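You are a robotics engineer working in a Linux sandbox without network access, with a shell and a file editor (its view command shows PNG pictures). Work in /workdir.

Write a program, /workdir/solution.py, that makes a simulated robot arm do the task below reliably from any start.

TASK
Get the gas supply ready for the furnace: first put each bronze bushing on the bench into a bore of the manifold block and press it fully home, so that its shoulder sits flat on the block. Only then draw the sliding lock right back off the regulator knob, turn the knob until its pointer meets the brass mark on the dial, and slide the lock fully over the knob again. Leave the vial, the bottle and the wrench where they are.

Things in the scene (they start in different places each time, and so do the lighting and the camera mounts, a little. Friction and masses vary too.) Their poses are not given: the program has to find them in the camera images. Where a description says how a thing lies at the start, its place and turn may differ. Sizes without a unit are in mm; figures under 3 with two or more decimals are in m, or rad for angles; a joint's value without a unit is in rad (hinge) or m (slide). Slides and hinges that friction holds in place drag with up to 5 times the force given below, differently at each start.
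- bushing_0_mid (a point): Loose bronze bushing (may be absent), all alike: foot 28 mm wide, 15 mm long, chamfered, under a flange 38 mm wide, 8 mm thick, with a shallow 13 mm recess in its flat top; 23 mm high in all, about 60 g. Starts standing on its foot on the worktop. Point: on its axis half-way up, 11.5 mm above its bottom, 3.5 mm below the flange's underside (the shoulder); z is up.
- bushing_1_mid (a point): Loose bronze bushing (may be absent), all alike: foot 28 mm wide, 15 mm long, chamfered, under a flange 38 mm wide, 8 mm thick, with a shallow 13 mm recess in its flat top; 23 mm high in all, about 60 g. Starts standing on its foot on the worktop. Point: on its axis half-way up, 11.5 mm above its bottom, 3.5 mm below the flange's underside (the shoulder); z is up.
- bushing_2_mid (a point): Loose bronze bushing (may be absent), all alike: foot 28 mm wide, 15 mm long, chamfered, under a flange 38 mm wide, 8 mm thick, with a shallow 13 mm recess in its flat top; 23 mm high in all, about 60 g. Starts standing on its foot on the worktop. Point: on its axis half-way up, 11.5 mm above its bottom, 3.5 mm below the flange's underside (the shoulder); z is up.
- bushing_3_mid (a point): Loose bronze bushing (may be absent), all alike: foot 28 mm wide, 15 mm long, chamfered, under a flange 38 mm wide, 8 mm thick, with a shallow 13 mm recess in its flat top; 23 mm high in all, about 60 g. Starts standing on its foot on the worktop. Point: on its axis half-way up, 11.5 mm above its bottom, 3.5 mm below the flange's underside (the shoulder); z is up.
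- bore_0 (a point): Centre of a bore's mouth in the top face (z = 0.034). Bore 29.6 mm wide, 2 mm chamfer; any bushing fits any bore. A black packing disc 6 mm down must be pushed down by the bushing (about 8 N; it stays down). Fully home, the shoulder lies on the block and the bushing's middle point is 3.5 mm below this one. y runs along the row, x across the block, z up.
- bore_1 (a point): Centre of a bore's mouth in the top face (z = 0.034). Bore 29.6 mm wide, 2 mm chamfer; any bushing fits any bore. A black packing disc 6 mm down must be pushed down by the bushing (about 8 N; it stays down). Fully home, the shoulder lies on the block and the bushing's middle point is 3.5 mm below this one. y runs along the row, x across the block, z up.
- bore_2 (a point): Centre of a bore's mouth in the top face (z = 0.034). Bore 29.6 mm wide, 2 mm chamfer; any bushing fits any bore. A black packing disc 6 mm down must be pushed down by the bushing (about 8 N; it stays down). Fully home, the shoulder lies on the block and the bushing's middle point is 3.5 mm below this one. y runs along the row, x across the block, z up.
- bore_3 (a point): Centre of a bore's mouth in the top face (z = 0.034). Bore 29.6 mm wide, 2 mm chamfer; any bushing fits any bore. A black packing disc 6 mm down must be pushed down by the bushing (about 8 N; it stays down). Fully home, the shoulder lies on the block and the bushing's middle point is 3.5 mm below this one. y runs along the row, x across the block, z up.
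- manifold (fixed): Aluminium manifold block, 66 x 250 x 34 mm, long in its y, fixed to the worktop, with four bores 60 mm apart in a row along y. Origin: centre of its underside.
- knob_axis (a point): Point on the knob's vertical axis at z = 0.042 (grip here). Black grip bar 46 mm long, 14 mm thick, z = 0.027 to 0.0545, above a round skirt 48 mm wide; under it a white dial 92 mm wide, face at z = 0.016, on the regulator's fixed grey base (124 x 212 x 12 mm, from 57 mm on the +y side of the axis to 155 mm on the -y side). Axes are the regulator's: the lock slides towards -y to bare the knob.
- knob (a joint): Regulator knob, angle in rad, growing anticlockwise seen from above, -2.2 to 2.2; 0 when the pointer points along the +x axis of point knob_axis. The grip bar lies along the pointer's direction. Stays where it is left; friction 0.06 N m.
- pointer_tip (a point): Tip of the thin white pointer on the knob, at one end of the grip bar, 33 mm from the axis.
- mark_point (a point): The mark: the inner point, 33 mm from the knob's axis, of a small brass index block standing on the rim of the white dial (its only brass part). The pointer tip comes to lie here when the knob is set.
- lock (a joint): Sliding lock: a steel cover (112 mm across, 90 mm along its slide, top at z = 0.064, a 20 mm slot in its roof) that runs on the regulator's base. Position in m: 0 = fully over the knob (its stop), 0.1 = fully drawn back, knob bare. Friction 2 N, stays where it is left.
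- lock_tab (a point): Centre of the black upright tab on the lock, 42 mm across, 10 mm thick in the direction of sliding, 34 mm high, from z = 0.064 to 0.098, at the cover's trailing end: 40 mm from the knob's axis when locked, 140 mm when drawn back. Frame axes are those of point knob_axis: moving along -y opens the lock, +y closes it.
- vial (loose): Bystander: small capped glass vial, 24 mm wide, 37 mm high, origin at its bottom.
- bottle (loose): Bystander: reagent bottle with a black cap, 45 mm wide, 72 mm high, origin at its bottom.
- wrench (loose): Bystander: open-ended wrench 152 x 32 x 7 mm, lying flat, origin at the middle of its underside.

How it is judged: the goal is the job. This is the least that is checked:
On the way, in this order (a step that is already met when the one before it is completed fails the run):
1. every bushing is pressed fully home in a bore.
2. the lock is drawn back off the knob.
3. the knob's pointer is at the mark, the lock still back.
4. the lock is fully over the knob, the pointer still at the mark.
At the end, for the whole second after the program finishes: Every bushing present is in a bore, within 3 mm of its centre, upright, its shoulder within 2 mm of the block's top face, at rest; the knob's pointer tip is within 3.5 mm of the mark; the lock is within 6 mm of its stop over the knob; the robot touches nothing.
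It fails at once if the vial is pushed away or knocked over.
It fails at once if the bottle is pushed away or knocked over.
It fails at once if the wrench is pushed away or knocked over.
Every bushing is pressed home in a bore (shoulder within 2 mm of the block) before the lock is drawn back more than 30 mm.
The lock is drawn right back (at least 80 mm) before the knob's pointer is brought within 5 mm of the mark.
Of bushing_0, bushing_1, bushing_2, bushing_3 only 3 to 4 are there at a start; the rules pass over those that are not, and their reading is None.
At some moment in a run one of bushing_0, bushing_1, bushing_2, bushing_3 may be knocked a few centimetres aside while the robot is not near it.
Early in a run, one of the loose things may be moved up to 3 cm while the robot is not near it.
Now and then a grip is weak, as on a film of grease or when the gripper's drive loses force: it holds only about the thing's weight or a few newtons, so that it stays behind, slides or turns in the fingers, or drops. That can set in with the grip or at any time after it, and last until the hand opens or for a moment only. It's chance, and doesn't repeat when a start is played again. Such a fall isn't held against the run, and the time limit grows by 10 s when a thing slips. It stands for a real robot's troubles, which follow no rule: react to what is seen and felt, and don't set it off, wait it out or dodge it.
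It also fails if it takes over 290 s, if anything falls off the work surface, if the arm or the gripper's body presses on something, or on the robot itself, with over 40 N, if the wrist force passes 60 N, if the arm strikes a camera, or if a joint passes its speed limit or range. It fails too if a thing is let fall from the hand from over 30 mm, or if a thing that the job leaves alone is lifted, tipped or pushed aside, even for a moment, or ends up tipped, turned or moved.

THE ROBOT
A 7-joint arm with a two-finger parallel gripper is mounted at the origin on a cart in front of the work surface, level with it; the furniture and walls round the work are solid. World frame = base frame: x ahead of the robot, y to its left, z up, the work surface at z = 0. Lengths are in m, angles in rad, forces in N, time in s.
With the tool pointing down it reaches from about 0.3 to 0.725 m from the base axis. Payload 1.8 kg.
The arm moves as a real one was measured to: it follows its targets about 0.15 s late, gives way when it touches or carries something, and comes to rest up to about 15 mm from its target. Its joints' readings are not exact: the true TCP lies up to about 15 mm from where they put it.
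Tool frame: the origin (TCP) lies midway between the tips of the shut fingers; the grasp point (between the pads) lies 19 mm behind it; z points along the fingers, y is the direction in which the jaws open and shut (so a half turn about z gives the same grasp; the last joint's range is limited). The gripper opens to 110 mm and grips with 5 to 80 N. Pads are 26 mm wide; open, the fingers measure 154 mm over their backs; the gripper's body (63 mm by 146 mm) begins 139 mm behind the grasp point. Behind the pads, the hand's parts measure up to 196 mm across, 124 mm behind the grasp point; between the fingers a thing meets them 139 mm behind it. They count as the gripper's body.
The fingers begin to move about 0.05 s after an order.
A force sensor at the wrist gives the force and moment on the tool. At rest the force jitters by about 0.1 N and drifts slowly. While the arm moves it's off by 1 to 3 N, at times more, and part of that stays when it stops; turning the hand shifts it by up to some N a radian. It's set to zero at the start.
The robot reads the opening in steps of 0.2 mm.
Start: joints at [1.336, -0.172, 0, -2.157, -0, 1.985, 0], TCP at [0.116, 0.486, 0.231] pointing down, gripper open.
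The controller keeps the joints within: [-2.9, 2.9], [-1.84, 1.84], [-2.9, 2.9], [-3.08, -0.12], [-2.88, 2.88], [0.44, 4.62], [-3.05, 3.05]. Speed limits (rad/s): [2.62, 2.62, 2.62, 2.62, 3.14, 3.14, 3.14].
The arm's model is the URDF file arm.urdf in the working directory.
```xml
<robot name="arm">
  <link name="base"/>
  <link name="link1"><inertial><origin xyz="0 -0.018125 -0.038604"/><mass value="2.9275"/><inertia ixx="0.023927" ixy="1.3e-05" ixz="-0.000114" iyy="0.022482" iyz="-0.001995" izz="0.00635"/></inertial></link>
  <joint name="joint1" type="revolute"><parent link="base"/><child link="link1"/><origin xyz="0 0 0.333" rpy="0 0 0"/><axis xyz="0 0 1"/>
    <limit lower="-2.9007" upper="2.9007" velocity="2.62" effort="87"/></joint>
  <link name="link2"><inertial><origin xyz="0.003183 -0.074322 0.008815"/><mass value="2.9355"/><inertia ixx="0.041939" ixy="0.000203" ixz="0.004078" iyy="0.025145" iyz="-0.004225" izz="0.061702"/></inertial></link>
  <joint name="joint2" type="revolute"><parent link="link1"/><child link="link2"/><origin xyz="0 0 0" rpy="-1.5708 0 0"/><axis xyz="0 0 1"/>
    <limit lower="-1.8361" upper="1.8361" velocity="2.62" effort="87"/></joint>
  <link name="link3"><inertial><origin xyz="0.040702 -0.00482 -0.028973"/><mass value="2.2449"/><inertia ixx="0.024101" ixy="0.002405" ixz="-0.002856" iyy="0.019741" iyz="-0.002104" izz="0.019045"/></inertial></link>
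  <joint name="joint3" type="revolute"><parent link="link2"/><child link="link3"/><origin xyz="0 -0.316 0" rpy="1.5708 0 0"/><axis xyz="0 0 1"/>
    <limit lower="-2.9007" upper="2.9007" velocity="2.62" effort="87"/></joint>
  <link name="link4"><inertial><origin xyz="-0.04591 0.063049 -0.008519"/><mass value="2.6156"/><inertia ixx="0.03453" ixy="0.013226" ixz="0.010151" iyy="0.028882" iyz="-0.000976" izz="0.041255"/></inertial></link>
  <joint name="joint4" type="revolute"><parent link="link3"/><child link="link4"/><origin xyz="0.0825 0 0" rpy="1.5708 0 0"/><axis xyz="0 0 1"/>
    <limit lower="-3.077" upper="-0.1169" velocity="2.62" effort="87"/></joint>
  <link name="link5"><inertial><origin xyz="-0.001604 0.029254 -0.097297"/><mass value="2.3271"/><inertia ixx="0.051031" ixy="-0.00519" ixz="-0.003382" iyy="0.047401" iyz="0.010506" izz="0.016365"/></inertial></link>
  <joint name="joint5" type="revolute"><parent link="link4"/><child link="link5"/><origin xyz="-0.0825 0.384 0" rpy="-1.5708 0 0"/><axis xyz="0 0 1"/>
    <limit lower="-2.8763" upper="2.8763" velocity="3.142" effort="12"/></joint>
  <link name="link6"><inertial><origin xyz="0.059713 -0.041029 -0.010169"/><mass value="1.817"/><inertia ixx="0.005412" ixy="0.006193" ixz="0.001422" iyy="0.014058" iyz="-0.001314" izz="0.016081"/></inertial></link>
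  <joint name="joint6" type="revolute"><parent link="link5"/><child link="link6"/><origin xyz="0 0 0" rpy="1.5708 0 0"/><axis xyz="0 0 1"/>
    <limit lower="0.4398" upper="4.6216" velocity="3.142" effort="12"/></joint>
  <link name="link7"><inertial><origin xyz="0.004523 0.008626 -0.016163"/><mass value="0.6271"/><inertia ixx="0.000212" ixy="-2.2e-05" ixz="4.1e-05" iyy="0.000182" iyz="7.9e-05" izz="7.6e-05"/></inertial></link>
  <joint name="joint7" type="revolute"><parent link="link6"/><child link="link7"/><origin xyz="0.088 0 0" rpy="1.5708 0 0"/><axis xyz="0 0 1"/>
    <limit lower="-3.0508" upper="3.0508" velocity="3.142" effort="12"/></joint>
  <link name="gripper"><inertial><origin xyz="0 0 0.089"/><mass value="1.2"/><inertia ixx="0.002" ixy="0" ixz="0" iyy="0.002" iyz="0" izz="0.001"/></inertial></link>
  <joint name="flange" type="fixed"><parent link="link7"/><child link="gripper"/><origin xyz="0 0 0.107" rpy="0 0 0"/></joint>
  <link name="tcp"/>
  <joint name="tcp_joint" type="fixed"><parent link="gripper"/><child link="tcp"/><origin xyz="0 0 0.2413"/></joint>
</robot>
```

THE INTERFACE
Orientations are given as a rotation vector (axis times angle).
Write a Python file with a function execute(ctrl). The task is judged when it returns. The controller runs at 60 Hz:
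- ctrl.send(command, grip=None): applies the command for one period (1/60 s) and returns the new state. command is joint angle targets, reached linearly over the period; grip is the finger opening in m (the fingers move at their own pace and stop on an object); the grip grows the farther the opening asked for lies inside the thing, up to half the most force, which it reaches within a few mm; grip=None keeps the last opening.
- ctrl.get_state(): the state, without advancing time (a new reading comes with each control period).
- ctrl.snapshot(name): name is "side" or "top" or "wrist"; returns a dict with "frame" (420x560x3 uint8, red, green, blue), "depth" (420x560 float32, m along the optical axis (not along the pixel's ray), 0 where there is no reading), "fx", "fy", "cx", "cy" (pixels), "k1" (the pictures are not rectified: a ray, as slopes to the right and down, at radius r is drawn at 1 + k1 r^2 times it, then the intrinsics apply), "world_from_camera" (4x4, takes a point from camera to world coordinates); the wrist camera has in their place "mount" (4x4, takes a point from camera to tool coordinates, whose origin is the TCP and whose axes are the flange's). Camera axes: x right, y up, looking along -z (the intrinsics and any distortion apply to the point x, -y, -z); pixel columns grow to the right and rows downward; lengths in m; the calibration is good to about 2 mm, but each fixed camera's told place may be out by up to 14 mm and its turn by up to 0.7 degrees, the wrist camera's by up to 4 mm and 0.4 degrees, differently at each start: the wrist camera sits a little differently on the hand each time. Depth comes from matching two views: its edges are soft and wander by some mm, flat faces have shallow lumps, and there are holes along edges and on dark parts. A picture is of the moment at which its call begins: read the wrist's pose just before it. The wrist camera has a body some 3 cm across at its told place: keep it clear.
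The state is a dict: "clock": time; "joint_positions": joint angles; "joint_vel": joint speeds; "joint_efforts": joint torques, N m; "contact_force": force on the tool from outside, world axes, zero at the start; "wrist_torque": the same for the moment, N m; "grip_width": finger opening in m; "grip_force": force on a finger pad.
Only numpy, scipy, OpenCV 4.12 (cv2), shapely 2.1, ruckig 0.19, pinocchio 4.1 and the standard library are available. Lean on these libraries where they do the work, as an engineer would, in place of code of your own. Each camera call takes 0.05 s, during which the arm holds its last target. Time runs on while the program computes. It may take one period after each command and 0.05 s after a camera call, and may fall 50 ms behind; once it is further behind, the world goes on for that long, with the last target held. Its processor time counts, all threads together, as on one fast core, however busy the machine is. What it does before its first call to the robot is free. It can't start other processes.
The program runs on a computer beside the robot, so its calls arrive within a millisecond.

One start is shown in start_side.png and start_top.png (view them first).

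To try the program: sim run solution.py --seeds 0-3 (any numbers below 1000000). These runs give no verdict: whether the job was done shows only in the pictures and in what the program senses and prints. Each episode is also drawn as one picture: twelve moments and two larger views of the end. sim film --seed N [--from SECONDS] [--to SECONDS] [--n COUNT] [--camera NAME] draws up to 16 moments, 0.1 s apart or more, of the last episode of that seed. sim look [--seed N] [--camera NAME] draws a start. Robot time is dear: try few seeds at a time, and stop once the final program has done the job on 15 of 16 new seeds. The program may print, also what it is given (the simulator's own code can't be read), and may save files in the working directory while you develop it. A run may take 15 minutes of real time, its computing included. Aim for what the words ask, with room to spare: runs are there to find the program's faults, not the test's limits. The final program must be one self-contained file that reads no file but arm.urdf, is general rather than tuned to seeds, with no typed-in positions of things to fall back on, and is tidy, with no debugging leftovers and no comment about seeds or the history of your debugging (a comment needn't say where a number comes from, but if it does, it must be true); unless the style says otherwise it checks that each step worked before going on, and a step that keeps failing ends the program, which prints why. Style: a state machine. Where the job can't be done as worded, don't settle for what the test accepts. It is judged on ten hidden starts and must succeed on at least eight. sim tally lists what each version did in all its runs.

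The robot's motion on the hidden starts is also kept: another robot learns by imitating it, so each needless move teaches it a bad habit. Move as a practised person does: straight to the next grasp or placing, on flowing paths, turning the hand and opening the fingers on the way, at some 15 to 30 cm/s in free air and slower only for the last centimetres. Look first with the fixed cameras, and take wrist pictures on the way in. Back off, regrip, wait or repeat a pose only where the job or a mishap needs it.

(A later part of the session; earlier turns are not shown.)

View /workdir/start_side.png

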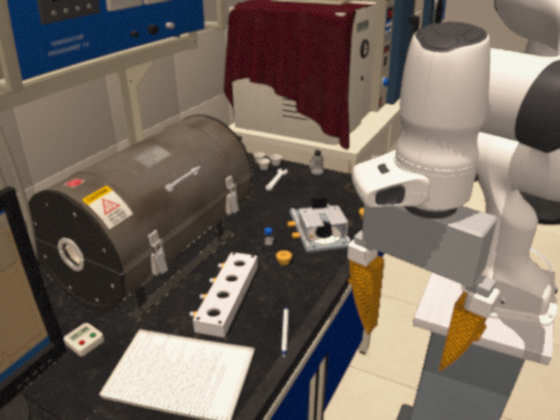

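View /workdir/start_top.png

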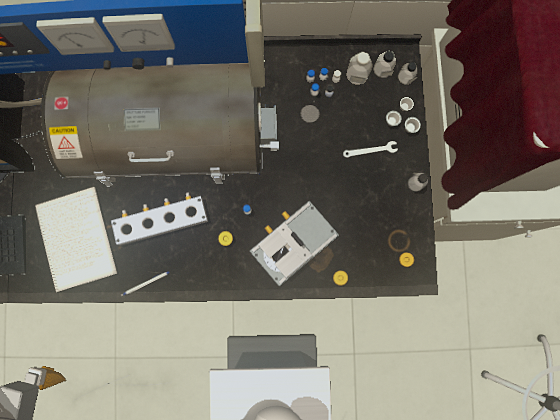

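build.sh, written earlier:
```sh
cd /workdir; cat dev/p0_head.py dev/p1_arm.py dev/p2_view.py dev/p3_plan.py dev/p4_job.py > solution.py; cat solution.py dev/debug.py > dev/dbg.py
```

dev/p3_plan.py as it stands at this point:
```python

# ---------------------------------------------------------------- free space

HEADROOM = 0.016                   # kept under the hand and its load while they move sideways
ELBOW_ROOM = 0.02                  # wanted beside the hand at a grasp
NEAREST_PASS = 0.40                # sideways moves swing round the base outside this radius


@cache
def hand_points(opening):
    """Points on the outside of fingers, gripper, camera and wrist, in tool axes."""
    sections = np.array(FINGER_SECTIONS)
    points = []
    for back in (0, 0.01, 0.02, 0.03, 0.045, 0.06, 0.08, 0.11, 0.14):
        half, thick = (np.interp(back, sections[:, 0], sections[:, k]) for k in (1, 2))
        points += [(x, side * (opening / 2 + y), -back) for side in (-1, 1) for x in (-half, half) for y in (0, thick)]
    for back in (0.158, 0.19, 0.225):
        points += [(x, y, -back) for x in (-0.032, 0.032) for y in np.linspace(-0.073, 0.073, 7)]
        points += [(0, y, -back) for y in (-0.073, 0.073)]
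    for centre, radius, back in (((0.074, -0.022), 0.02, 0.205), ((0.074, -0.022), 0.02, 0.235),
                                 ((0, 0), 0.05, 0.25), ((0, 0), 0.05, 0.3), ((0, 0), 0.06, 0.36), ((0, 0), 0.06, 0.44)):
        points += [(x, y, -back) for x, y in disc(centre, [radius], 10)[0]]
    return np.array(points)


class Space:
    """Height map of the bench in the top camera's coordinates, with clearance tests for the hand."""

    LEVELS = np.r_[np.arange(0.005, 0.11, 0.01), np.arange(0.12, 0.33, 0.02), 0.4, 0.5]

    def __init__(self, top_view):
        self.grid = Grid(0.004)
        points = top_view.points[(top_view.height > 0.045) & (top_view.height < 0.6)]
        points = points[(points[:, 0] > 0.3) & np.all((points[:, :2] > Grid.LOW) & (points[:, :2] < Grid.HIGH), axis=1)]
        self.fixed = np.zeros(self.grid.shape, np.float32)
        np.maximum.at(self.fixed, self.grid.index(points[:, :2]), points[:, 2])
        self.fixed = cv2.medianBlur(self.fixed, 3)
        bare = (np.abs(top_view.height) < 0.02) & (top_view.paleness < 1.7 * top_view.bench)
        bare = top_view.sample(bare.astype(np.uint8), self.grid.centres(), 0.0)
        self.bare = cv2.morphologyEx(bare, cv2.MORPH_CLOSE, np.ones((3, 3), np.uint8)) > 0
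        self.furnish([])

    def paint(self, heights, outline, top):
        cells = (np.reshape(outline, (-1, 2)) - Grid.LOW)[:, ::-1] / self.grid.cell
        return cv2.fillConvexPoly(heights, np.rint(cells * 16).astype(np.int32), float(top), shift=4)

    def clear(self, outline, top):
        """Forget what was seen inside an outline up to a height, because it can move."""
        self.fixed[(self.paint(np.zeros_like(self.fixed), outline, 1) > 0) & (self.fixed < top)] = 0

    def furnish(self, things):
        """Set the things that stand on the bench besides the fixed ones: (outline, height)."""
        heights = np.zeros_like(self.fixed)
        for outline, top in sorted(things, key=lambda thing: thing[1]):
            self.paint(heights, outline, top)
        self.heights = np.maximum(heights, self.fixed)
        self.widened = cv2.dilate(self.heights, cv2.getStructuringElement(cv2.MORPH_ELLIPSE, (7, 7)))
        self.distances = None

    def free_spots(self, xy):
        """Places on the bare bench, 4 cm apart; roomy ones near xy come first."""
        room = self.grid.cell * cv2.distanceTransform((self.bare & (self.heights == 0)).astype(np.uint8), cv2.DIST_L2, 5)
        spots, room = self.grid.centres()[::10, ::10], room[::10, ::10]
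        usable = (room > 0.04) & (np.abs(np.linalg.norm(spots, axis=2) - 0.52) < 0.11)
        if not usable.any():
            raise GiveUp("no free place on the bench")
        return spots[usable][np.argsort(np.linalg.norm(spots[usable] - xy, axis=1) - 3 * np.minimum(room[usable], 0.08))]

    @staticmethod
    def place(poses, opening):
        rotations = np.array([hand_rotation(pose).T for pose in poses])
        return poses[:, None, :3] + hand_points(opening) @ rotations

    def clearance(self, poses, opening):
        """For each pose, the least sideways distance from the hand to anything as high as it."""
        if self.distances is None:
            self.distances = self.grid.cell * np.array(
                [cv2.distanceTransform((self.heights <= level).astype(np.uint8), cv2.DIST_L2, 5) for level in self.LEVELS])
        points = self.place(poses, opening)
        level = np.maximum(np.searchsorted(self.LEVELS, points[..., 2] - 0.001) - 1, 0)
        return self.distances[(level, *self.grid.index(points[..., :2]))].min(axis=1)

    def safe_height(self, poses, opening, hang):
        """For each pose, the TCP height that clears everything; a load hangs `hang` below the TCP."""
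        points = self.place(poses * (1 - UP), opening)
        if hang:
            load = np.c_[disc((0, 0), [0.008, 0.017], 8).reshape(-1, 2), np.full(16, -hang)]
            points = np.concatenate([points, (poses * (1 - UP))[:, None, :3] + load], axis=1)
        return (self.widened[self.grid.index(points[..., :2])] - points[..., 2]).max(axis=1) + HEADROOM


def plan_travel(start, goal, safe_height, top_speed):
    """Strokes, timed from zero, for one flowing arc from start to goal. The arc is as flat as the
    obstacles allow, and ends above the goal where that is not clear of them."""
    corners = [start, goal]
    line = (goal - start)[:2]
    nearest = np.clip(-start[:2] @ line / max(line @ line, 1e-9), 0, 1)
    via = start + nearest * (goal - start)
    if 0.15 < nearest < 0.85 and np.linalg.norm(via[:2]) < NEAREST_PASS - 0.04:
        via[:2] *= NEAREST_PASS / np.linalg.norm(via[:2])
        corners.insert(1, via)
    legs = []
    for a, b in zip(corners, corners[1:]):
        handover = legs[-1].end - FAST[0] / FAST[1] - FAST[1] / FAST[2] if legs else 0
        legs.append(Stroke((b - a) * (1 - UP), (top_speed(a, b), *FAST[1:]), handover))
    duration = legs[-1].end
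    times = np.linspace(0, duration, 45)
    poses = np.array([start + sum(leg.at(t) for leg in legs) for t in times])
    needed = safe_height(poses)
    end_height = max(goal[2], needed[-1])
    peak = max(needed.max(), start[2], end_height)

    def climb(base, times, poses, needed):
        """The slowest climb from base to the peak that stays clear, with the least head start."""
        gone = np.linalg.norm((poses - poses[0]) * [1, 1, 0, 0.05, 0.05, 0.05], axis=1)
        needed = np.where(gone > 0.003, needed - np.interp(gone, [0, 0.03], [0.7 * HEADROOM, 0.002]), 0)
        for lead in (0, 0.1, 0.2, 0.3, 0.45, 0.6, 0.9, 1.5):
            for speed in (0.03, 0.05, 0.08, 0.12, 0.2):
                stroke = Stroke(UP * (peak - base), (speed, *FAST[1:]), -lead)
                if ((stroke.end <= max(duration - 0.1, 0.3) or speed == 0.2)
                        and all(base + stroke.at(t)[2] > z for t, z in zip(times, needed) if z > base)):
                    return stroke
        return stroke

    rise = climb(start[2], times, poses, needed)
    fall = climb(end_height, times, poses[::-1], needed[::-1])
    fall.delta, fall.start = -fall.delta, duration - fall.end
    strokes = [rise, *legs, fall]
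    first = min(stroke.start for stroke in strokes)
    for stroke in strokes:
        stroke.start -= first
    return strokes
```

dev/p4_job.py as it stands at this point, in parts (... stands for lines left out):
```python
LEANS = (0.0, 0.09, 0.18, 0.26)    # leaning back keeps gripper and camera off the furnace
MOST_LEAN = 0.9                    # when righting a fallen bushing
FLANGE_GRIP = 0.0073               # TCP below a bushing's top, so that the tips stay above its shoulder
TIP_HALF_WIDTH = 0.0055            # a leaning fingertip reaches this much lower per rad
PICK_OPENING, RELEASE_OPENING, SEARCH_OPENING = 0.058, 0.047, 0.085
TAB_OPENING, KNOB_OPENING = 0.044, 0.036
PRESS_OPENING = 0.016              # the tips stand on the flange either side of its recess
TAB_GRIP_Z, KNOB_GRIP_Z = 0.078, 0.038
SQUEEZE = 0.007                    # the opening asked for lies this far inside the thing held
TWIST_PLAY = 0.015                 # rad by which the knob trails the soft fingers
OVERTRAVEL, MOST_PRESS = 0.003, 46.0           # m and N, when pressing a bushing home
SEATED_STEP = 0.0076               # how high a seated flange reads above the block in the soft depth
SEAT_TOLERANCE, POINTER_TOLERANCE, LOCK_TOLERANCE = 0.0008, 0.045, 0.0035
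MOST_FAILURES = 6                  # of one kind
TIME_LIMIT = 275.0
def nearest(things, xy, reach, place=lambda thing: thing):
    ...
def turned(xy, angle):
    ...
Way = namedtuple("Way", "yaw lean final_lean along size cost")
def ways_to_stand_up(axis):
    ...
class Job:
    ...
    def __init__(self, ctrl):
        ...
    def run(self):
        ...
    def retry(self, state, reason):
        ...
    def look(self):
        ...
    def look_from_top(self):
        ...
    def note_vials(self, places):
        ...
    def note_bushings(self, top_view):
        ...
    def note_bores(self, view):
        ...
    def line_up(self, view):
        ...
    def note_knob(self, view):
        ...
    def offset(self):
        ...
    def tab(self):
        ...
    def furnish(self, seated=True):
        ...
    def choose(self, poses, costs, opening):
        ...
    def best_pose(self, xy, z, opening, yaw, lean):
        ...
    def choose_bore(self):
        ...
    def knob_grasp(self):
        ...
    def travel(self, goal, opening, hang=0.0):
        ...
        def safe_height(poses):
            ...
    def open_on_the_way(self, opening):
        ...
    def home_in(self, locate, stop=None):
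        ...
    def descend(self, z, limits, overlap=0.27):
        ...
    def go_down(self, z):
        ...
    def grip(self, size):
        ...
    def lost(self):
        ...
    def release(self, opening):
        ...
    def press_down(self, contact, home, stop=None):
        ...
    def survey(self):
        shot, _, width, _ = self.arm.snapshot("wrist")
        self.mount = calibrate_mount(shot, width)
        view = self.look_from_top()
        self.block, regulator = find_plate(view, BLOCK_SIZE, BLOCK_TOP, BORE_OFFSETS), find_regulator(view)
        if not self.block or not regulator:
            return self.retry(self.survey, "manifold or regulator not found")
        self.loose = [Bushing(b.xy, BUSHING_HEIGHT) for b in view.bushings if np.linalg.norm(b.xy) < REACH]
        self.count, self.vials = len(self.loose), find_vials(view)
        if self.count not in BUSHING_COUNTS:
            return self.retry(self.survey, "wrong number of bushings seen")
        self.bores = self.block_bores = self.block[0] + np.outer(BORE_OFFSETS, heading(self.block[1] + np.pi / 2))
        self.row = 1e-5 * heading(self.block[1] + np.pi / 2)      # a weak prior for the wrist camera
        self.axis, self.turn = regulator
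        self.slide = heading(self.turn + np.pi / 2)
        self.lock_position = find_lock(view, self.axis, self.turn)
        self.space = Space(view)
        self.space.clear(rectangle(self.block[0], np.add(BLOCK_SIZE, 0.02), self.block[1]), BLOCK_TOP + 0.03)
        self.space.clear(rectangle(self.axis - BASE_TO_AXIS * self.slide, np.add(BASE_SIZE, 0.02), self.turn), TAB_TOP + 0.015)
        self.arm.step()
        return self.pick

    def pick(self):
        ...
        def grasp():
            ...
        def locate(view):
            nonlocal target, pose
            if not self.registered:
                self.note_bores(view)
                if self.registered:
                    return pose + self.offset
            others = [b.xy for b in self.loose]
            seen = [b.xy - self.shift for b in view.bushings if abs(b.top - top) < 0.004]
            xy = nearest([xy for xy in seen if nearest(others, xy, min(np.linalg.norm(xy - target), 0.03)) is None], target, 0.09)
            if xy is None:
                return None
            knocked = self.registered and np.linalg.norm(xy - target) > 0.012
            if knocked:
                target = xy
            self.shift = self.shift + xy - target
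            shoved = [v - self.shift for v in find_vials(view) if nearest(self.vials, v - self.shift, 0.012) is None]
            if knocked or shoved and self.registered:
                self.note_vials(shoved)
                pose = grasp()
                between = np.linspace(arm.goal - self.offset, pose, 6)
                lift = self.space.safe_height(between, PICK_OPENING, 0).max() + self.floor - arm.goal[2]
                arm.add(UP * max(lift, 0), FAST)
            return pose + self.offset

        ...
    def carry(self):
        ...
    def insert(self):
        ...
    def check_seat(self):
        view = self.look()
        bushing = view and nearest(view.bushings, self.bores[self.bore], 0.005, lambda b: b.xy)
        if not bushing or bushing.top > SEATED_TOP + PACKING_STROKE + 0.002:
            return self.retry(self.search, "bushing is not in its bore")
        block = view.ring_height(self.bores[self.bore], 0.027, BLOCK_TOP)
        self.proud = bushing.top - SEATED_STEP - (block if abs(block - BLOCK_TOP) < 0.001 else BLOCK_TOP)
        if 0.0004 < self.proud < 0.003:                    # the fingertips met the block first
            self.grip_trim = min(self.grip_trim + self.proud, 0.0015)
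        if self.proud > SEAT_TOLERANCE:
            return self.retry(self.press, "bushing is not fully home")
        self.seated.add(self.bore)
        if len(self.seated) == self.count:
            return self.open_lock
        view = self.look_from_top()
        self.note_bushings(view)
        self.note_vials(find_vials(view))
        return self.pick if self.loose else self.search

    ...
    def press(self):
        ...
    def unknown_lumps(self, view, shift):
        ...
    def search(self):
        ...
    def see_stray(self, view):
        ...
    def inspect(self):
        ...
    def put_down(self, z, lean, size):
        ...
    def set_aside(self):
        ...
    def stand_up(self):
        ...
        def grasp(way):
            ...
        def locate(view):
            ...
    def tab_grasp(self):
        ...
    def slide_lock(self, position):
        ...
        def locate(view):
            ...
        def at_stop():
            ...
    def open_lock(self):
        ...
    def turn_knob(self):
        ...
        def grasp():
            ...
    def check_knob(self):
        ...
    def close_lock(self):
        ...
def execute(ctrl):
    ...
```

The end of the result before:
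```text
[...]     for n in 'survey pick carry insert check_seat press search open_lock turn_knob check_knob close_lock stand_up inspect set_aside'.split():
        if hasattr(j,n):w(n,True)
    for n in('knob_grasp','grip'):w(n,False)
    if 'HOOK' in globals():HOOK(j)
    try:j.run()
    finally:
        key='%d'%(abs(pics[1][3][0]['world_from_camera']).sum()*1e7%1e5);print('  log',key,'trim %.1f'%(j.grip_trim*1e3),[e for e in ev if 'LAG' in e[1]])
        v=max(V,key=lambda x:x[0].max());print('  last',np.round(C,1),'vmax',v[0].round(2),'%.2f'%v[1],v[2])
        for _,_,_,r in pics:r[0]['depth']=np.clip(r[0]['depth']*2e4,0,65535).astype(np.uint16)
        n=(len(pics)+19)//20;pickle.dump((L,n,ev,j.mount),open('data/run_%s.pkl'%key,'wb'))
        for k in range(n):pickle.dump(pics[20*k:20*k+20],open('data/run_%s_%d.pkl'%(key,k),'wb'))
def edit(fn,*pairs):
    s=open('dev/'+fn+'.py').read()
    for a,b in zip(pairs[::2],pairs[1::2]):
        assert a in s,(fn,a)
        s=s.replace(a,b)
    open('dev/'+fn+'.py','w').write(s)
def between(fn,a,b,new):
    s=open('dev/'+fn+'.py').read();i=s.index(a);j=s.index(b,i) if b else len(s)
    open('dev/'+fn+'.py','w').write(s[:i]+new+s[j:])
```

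```bash
cd /workdir && cat dev/lib.py; python3 - <<'E'
import pickle,numpy as np,cv2
ims=[]
for i in range(12):
    d=pickle.load(open(f'data/s{i}.pkl','rb'))
    if i==0: print(type(d), d.keys() if hasattr(d,'keys') else len(d))
    t=d['top'] if 'top' in d else None
    ims.append(t['frame'][40:380,40:520])
g=np.vstack([np.hstack(ims[k*3:k*3+3]) for k in range(4)])
cv2.imwrite('a.png',g[...,::-1])
E
```

View /workdir/a.png

```text
import pickle
for f in('p0_head','p1_arm','p2_view','p3_plan','p4_job'): exec(open(f'dev/{f}.py').read())
np.set_printoptions(precision=4,suppress=True,linewidth=170)
def sheet(ims,n,fn='a.png'):
    ims=list(ims)
    while len(ims)%n:ims.append(ims[0]*0)
    cv2.imwrite(fn,np.vstack([np.hstack(ims[i:i+n]) for i in range(0,len(ims),n)]))
def draw(im,v,xy,z,c=(0,255,0),k=1):
    xy=np.reshape(xy,(-1,2));p=v.project(np.c_[xy,np.full(len(xy),z)]);cv2.polylines(im,[np.rint(((p+.5)*k-.5)*16).astype(np.int32)],True,c,1,cv2.LINE_AA,4)

def load(key):
    L,n,ev,m=pickle.load(open('data/run_%s.pkl'%key,'rb'));pics=sum((pickle.load(open('data/run_%s_%d.pkl'%(key,k),'rb')) for k in range(n)),[])
    for _,_,_,r in pics:r[0]['depth']=(r[0]['depth']/2e4).astype(np.float32)
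    return L,pics,ev,m
def mkview(p,m):
    s,T,w=p[3][:3];return (View(s,T@m,T,w) if p[2]=='wrist' else View(s,s['world_from_camera'])).level()
<class 'dict'> dict_keys(['state', 'top', 'side', 'wrist', 'top2'])
```

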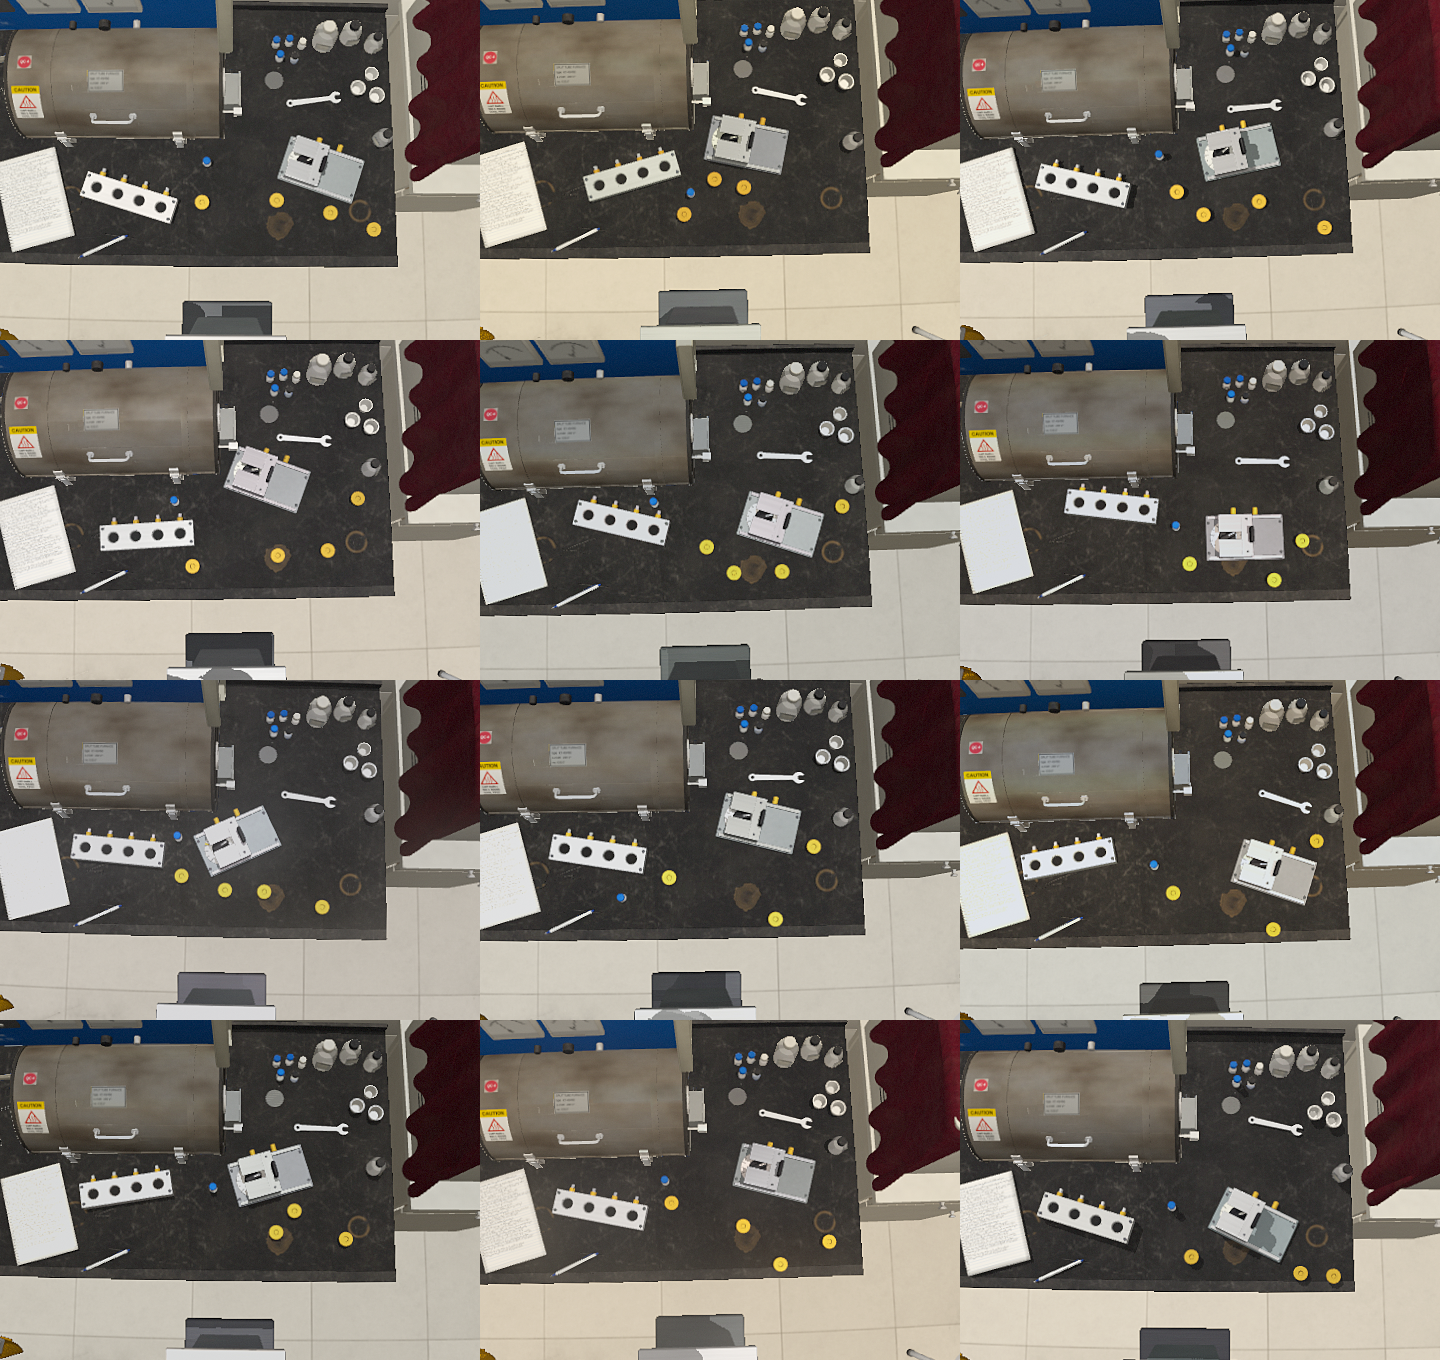

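```bash
cd /workdir && python3 - <<'E'
exec(open('dev/ed.py').read())
between('p3_plan','    def __init__(self, top_view):','        bare = (np.abs','''    def __init__(self, top_view, modelled):
        """`modelled` lists (outline, height) of the room taken by things that `furnish` is to supply."""
        self.grid = Grid(0.004)
        self.ignored = self.paint(modelled)
        self.seen = self.scan(top_view, 0.6)
''')
between('p3_plan','    def paint(self','        self.widened','''    def paint(self, things):
        heights = np.zeros(self.grid.shape, np.float32)
        for outline, top in sorted(things, key=lambda thing: thing[1]):
            cells = (np.reshape(outline, (-1, 2)) - Grid.LOW)[:, ::-1] / self.grid.cell
            cv2.fillConvexPoly(heights, np.rint(cells * 16).astype(np.int32), float(top), shift=4)
        return heights

    def scan(self, top_view, ceiling):
        """Heights in a picture, leaving out what is above the ceiling, and its soft edges."""
        above = cv2.dilate((top_view.height > ceiling).astype(np.uint8), np.ones((17, 17), np.uint8)) > 0
        points = top_view.points[(top_view.height > 0.045) & ~above]
        xy = points[:, :2]
        points = points[(xy[:, 0] > 0.3) & np.all((xy > Grid.LOW) & (xy < Grid.HIGH), axis=1)]
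        heights = np.zeros(self.grid.shape, np.float32)
        np.maximum.at(heights, self.grid.index(points[:, :2]), points[:, 2])
        heights = cv2.medianBlur(heights, 3)
        return heights * (heights >= self.ignored)

    def update(self, top_view):
        """Add low things that have moved, such as the bottle, from a picture with the arm in it."""
        self.seen = np.maximum(self.seen, self.scan(top_view, 0.12))

    def furnish(self, things):
        """Set the things of known shape that stand on the bench: (outline, height)."""
        self.heights = np.maximum(self.paint(things), self.seen)
''')
between('p4_job','        self.space = Space(view)','        self.arm.step()\n        return self.pick','''        block = rectangle(self.block[0], np.add(BLOCK_SIZE, 0.02), self.block[1])
        base = rectangle(self.axis - BASE_TO_AXIS * self.slide, np.add(BASE_SIZE, 0.02), self.turn)
        self.space = Space(view, [(block, BLOCK_TOP + 0.03), (base, TAB_TOP + 0.015)])
''')
edit('p4_job','''        self.note_vials(find_vials(view))
        return self.pick if''','''        self.note_vials(find_vials(view))
        self.space.update(view)
        return self.pick if''',
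'''            knocked = self.registered and np.linalg.norm(xy - target) > 0.012
''','''            drift = 0.008 + 0.04 * np.linalg.norm(target - self.block[0])      # of the shift, across the bench
            knocked = self.registered and np.linalg.norm(xy - target) > drift
''')
E
grep -n "fixed" dev/p3_plan.py dev/p4_job.py; sh dev/build.sh; ls -t data/run_*.pkl | grep -v '_[0-9]\.pkl' | head -8
cat > dev/t_upd.py <<'E'
exec(open('dev/lib.py').read())
import sys,time
ims=[]
for key in sys.argv[1:]:
    L,pics,ev,m=load(key)
    tops=[mkview(p,m) for p in pics if p[2]=='top']
    v=tops[0];blk=find_plate(v,BLOCK_SIZE,BLOCK_TOP,BORE_OFFSETS);ax,tn=find_regulator(v);sl=heading(tn+np.pi/2)
    s=Space(v,[(rectangle(blk[0],np.add(BLOCK_SIZE,.02),blk[1]),BLOCK_TOP+.03),(rectangle(ax-BASE_TO_AXIS*sl,np.add(BASE_SIZE,.02),tn),TAB_TOP+.015)])
    a=s.seen.copy()
    for t in tops[1:]:
        t.height;t0=time.time();s.update(t);dt=time.time()-t0
    print(key,dt,((s.seen-a)>.01).sum())
    im=np.dstack([np.clip(a*1500,0,255)]*3).astype(np.uint8);im[(s.seen-a)>.01]=(0,0,255)
    ims.append(cv2.resize(im[::-1,::-1],None,fx=1.5,fy=1.5,interpolation=0))
sheet(ims,3)
E
python3 dev/t_upd.py $(ls -t data/run_*.pkl | grep -v '_[0-9]\.pkl' | head -9 | sed 's/data.run_//;s/.pkl//')
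```

View /workdir/a.png

```text
data/run_72119.pkl
data/run_87616.pkl
data/run_48384.pkl
data/run_92952.pkl
data/run_14856.pkl
data/run_36950.pkl
data/run_55509.pkl
data/run_43147.pkl
72119 0.0007312297821044922 42
87616 0.0007414817810058594 54
48384 0.0006988048553466797 43
92952 0.0007050037384033203 24
14856 0.0007612705230712891 41
36950 0.0007021427154541016 63
55509 0.0006890296936035156 77
43147 0.0006592273712158203 60
55989 0.0006349086761474609 147
```

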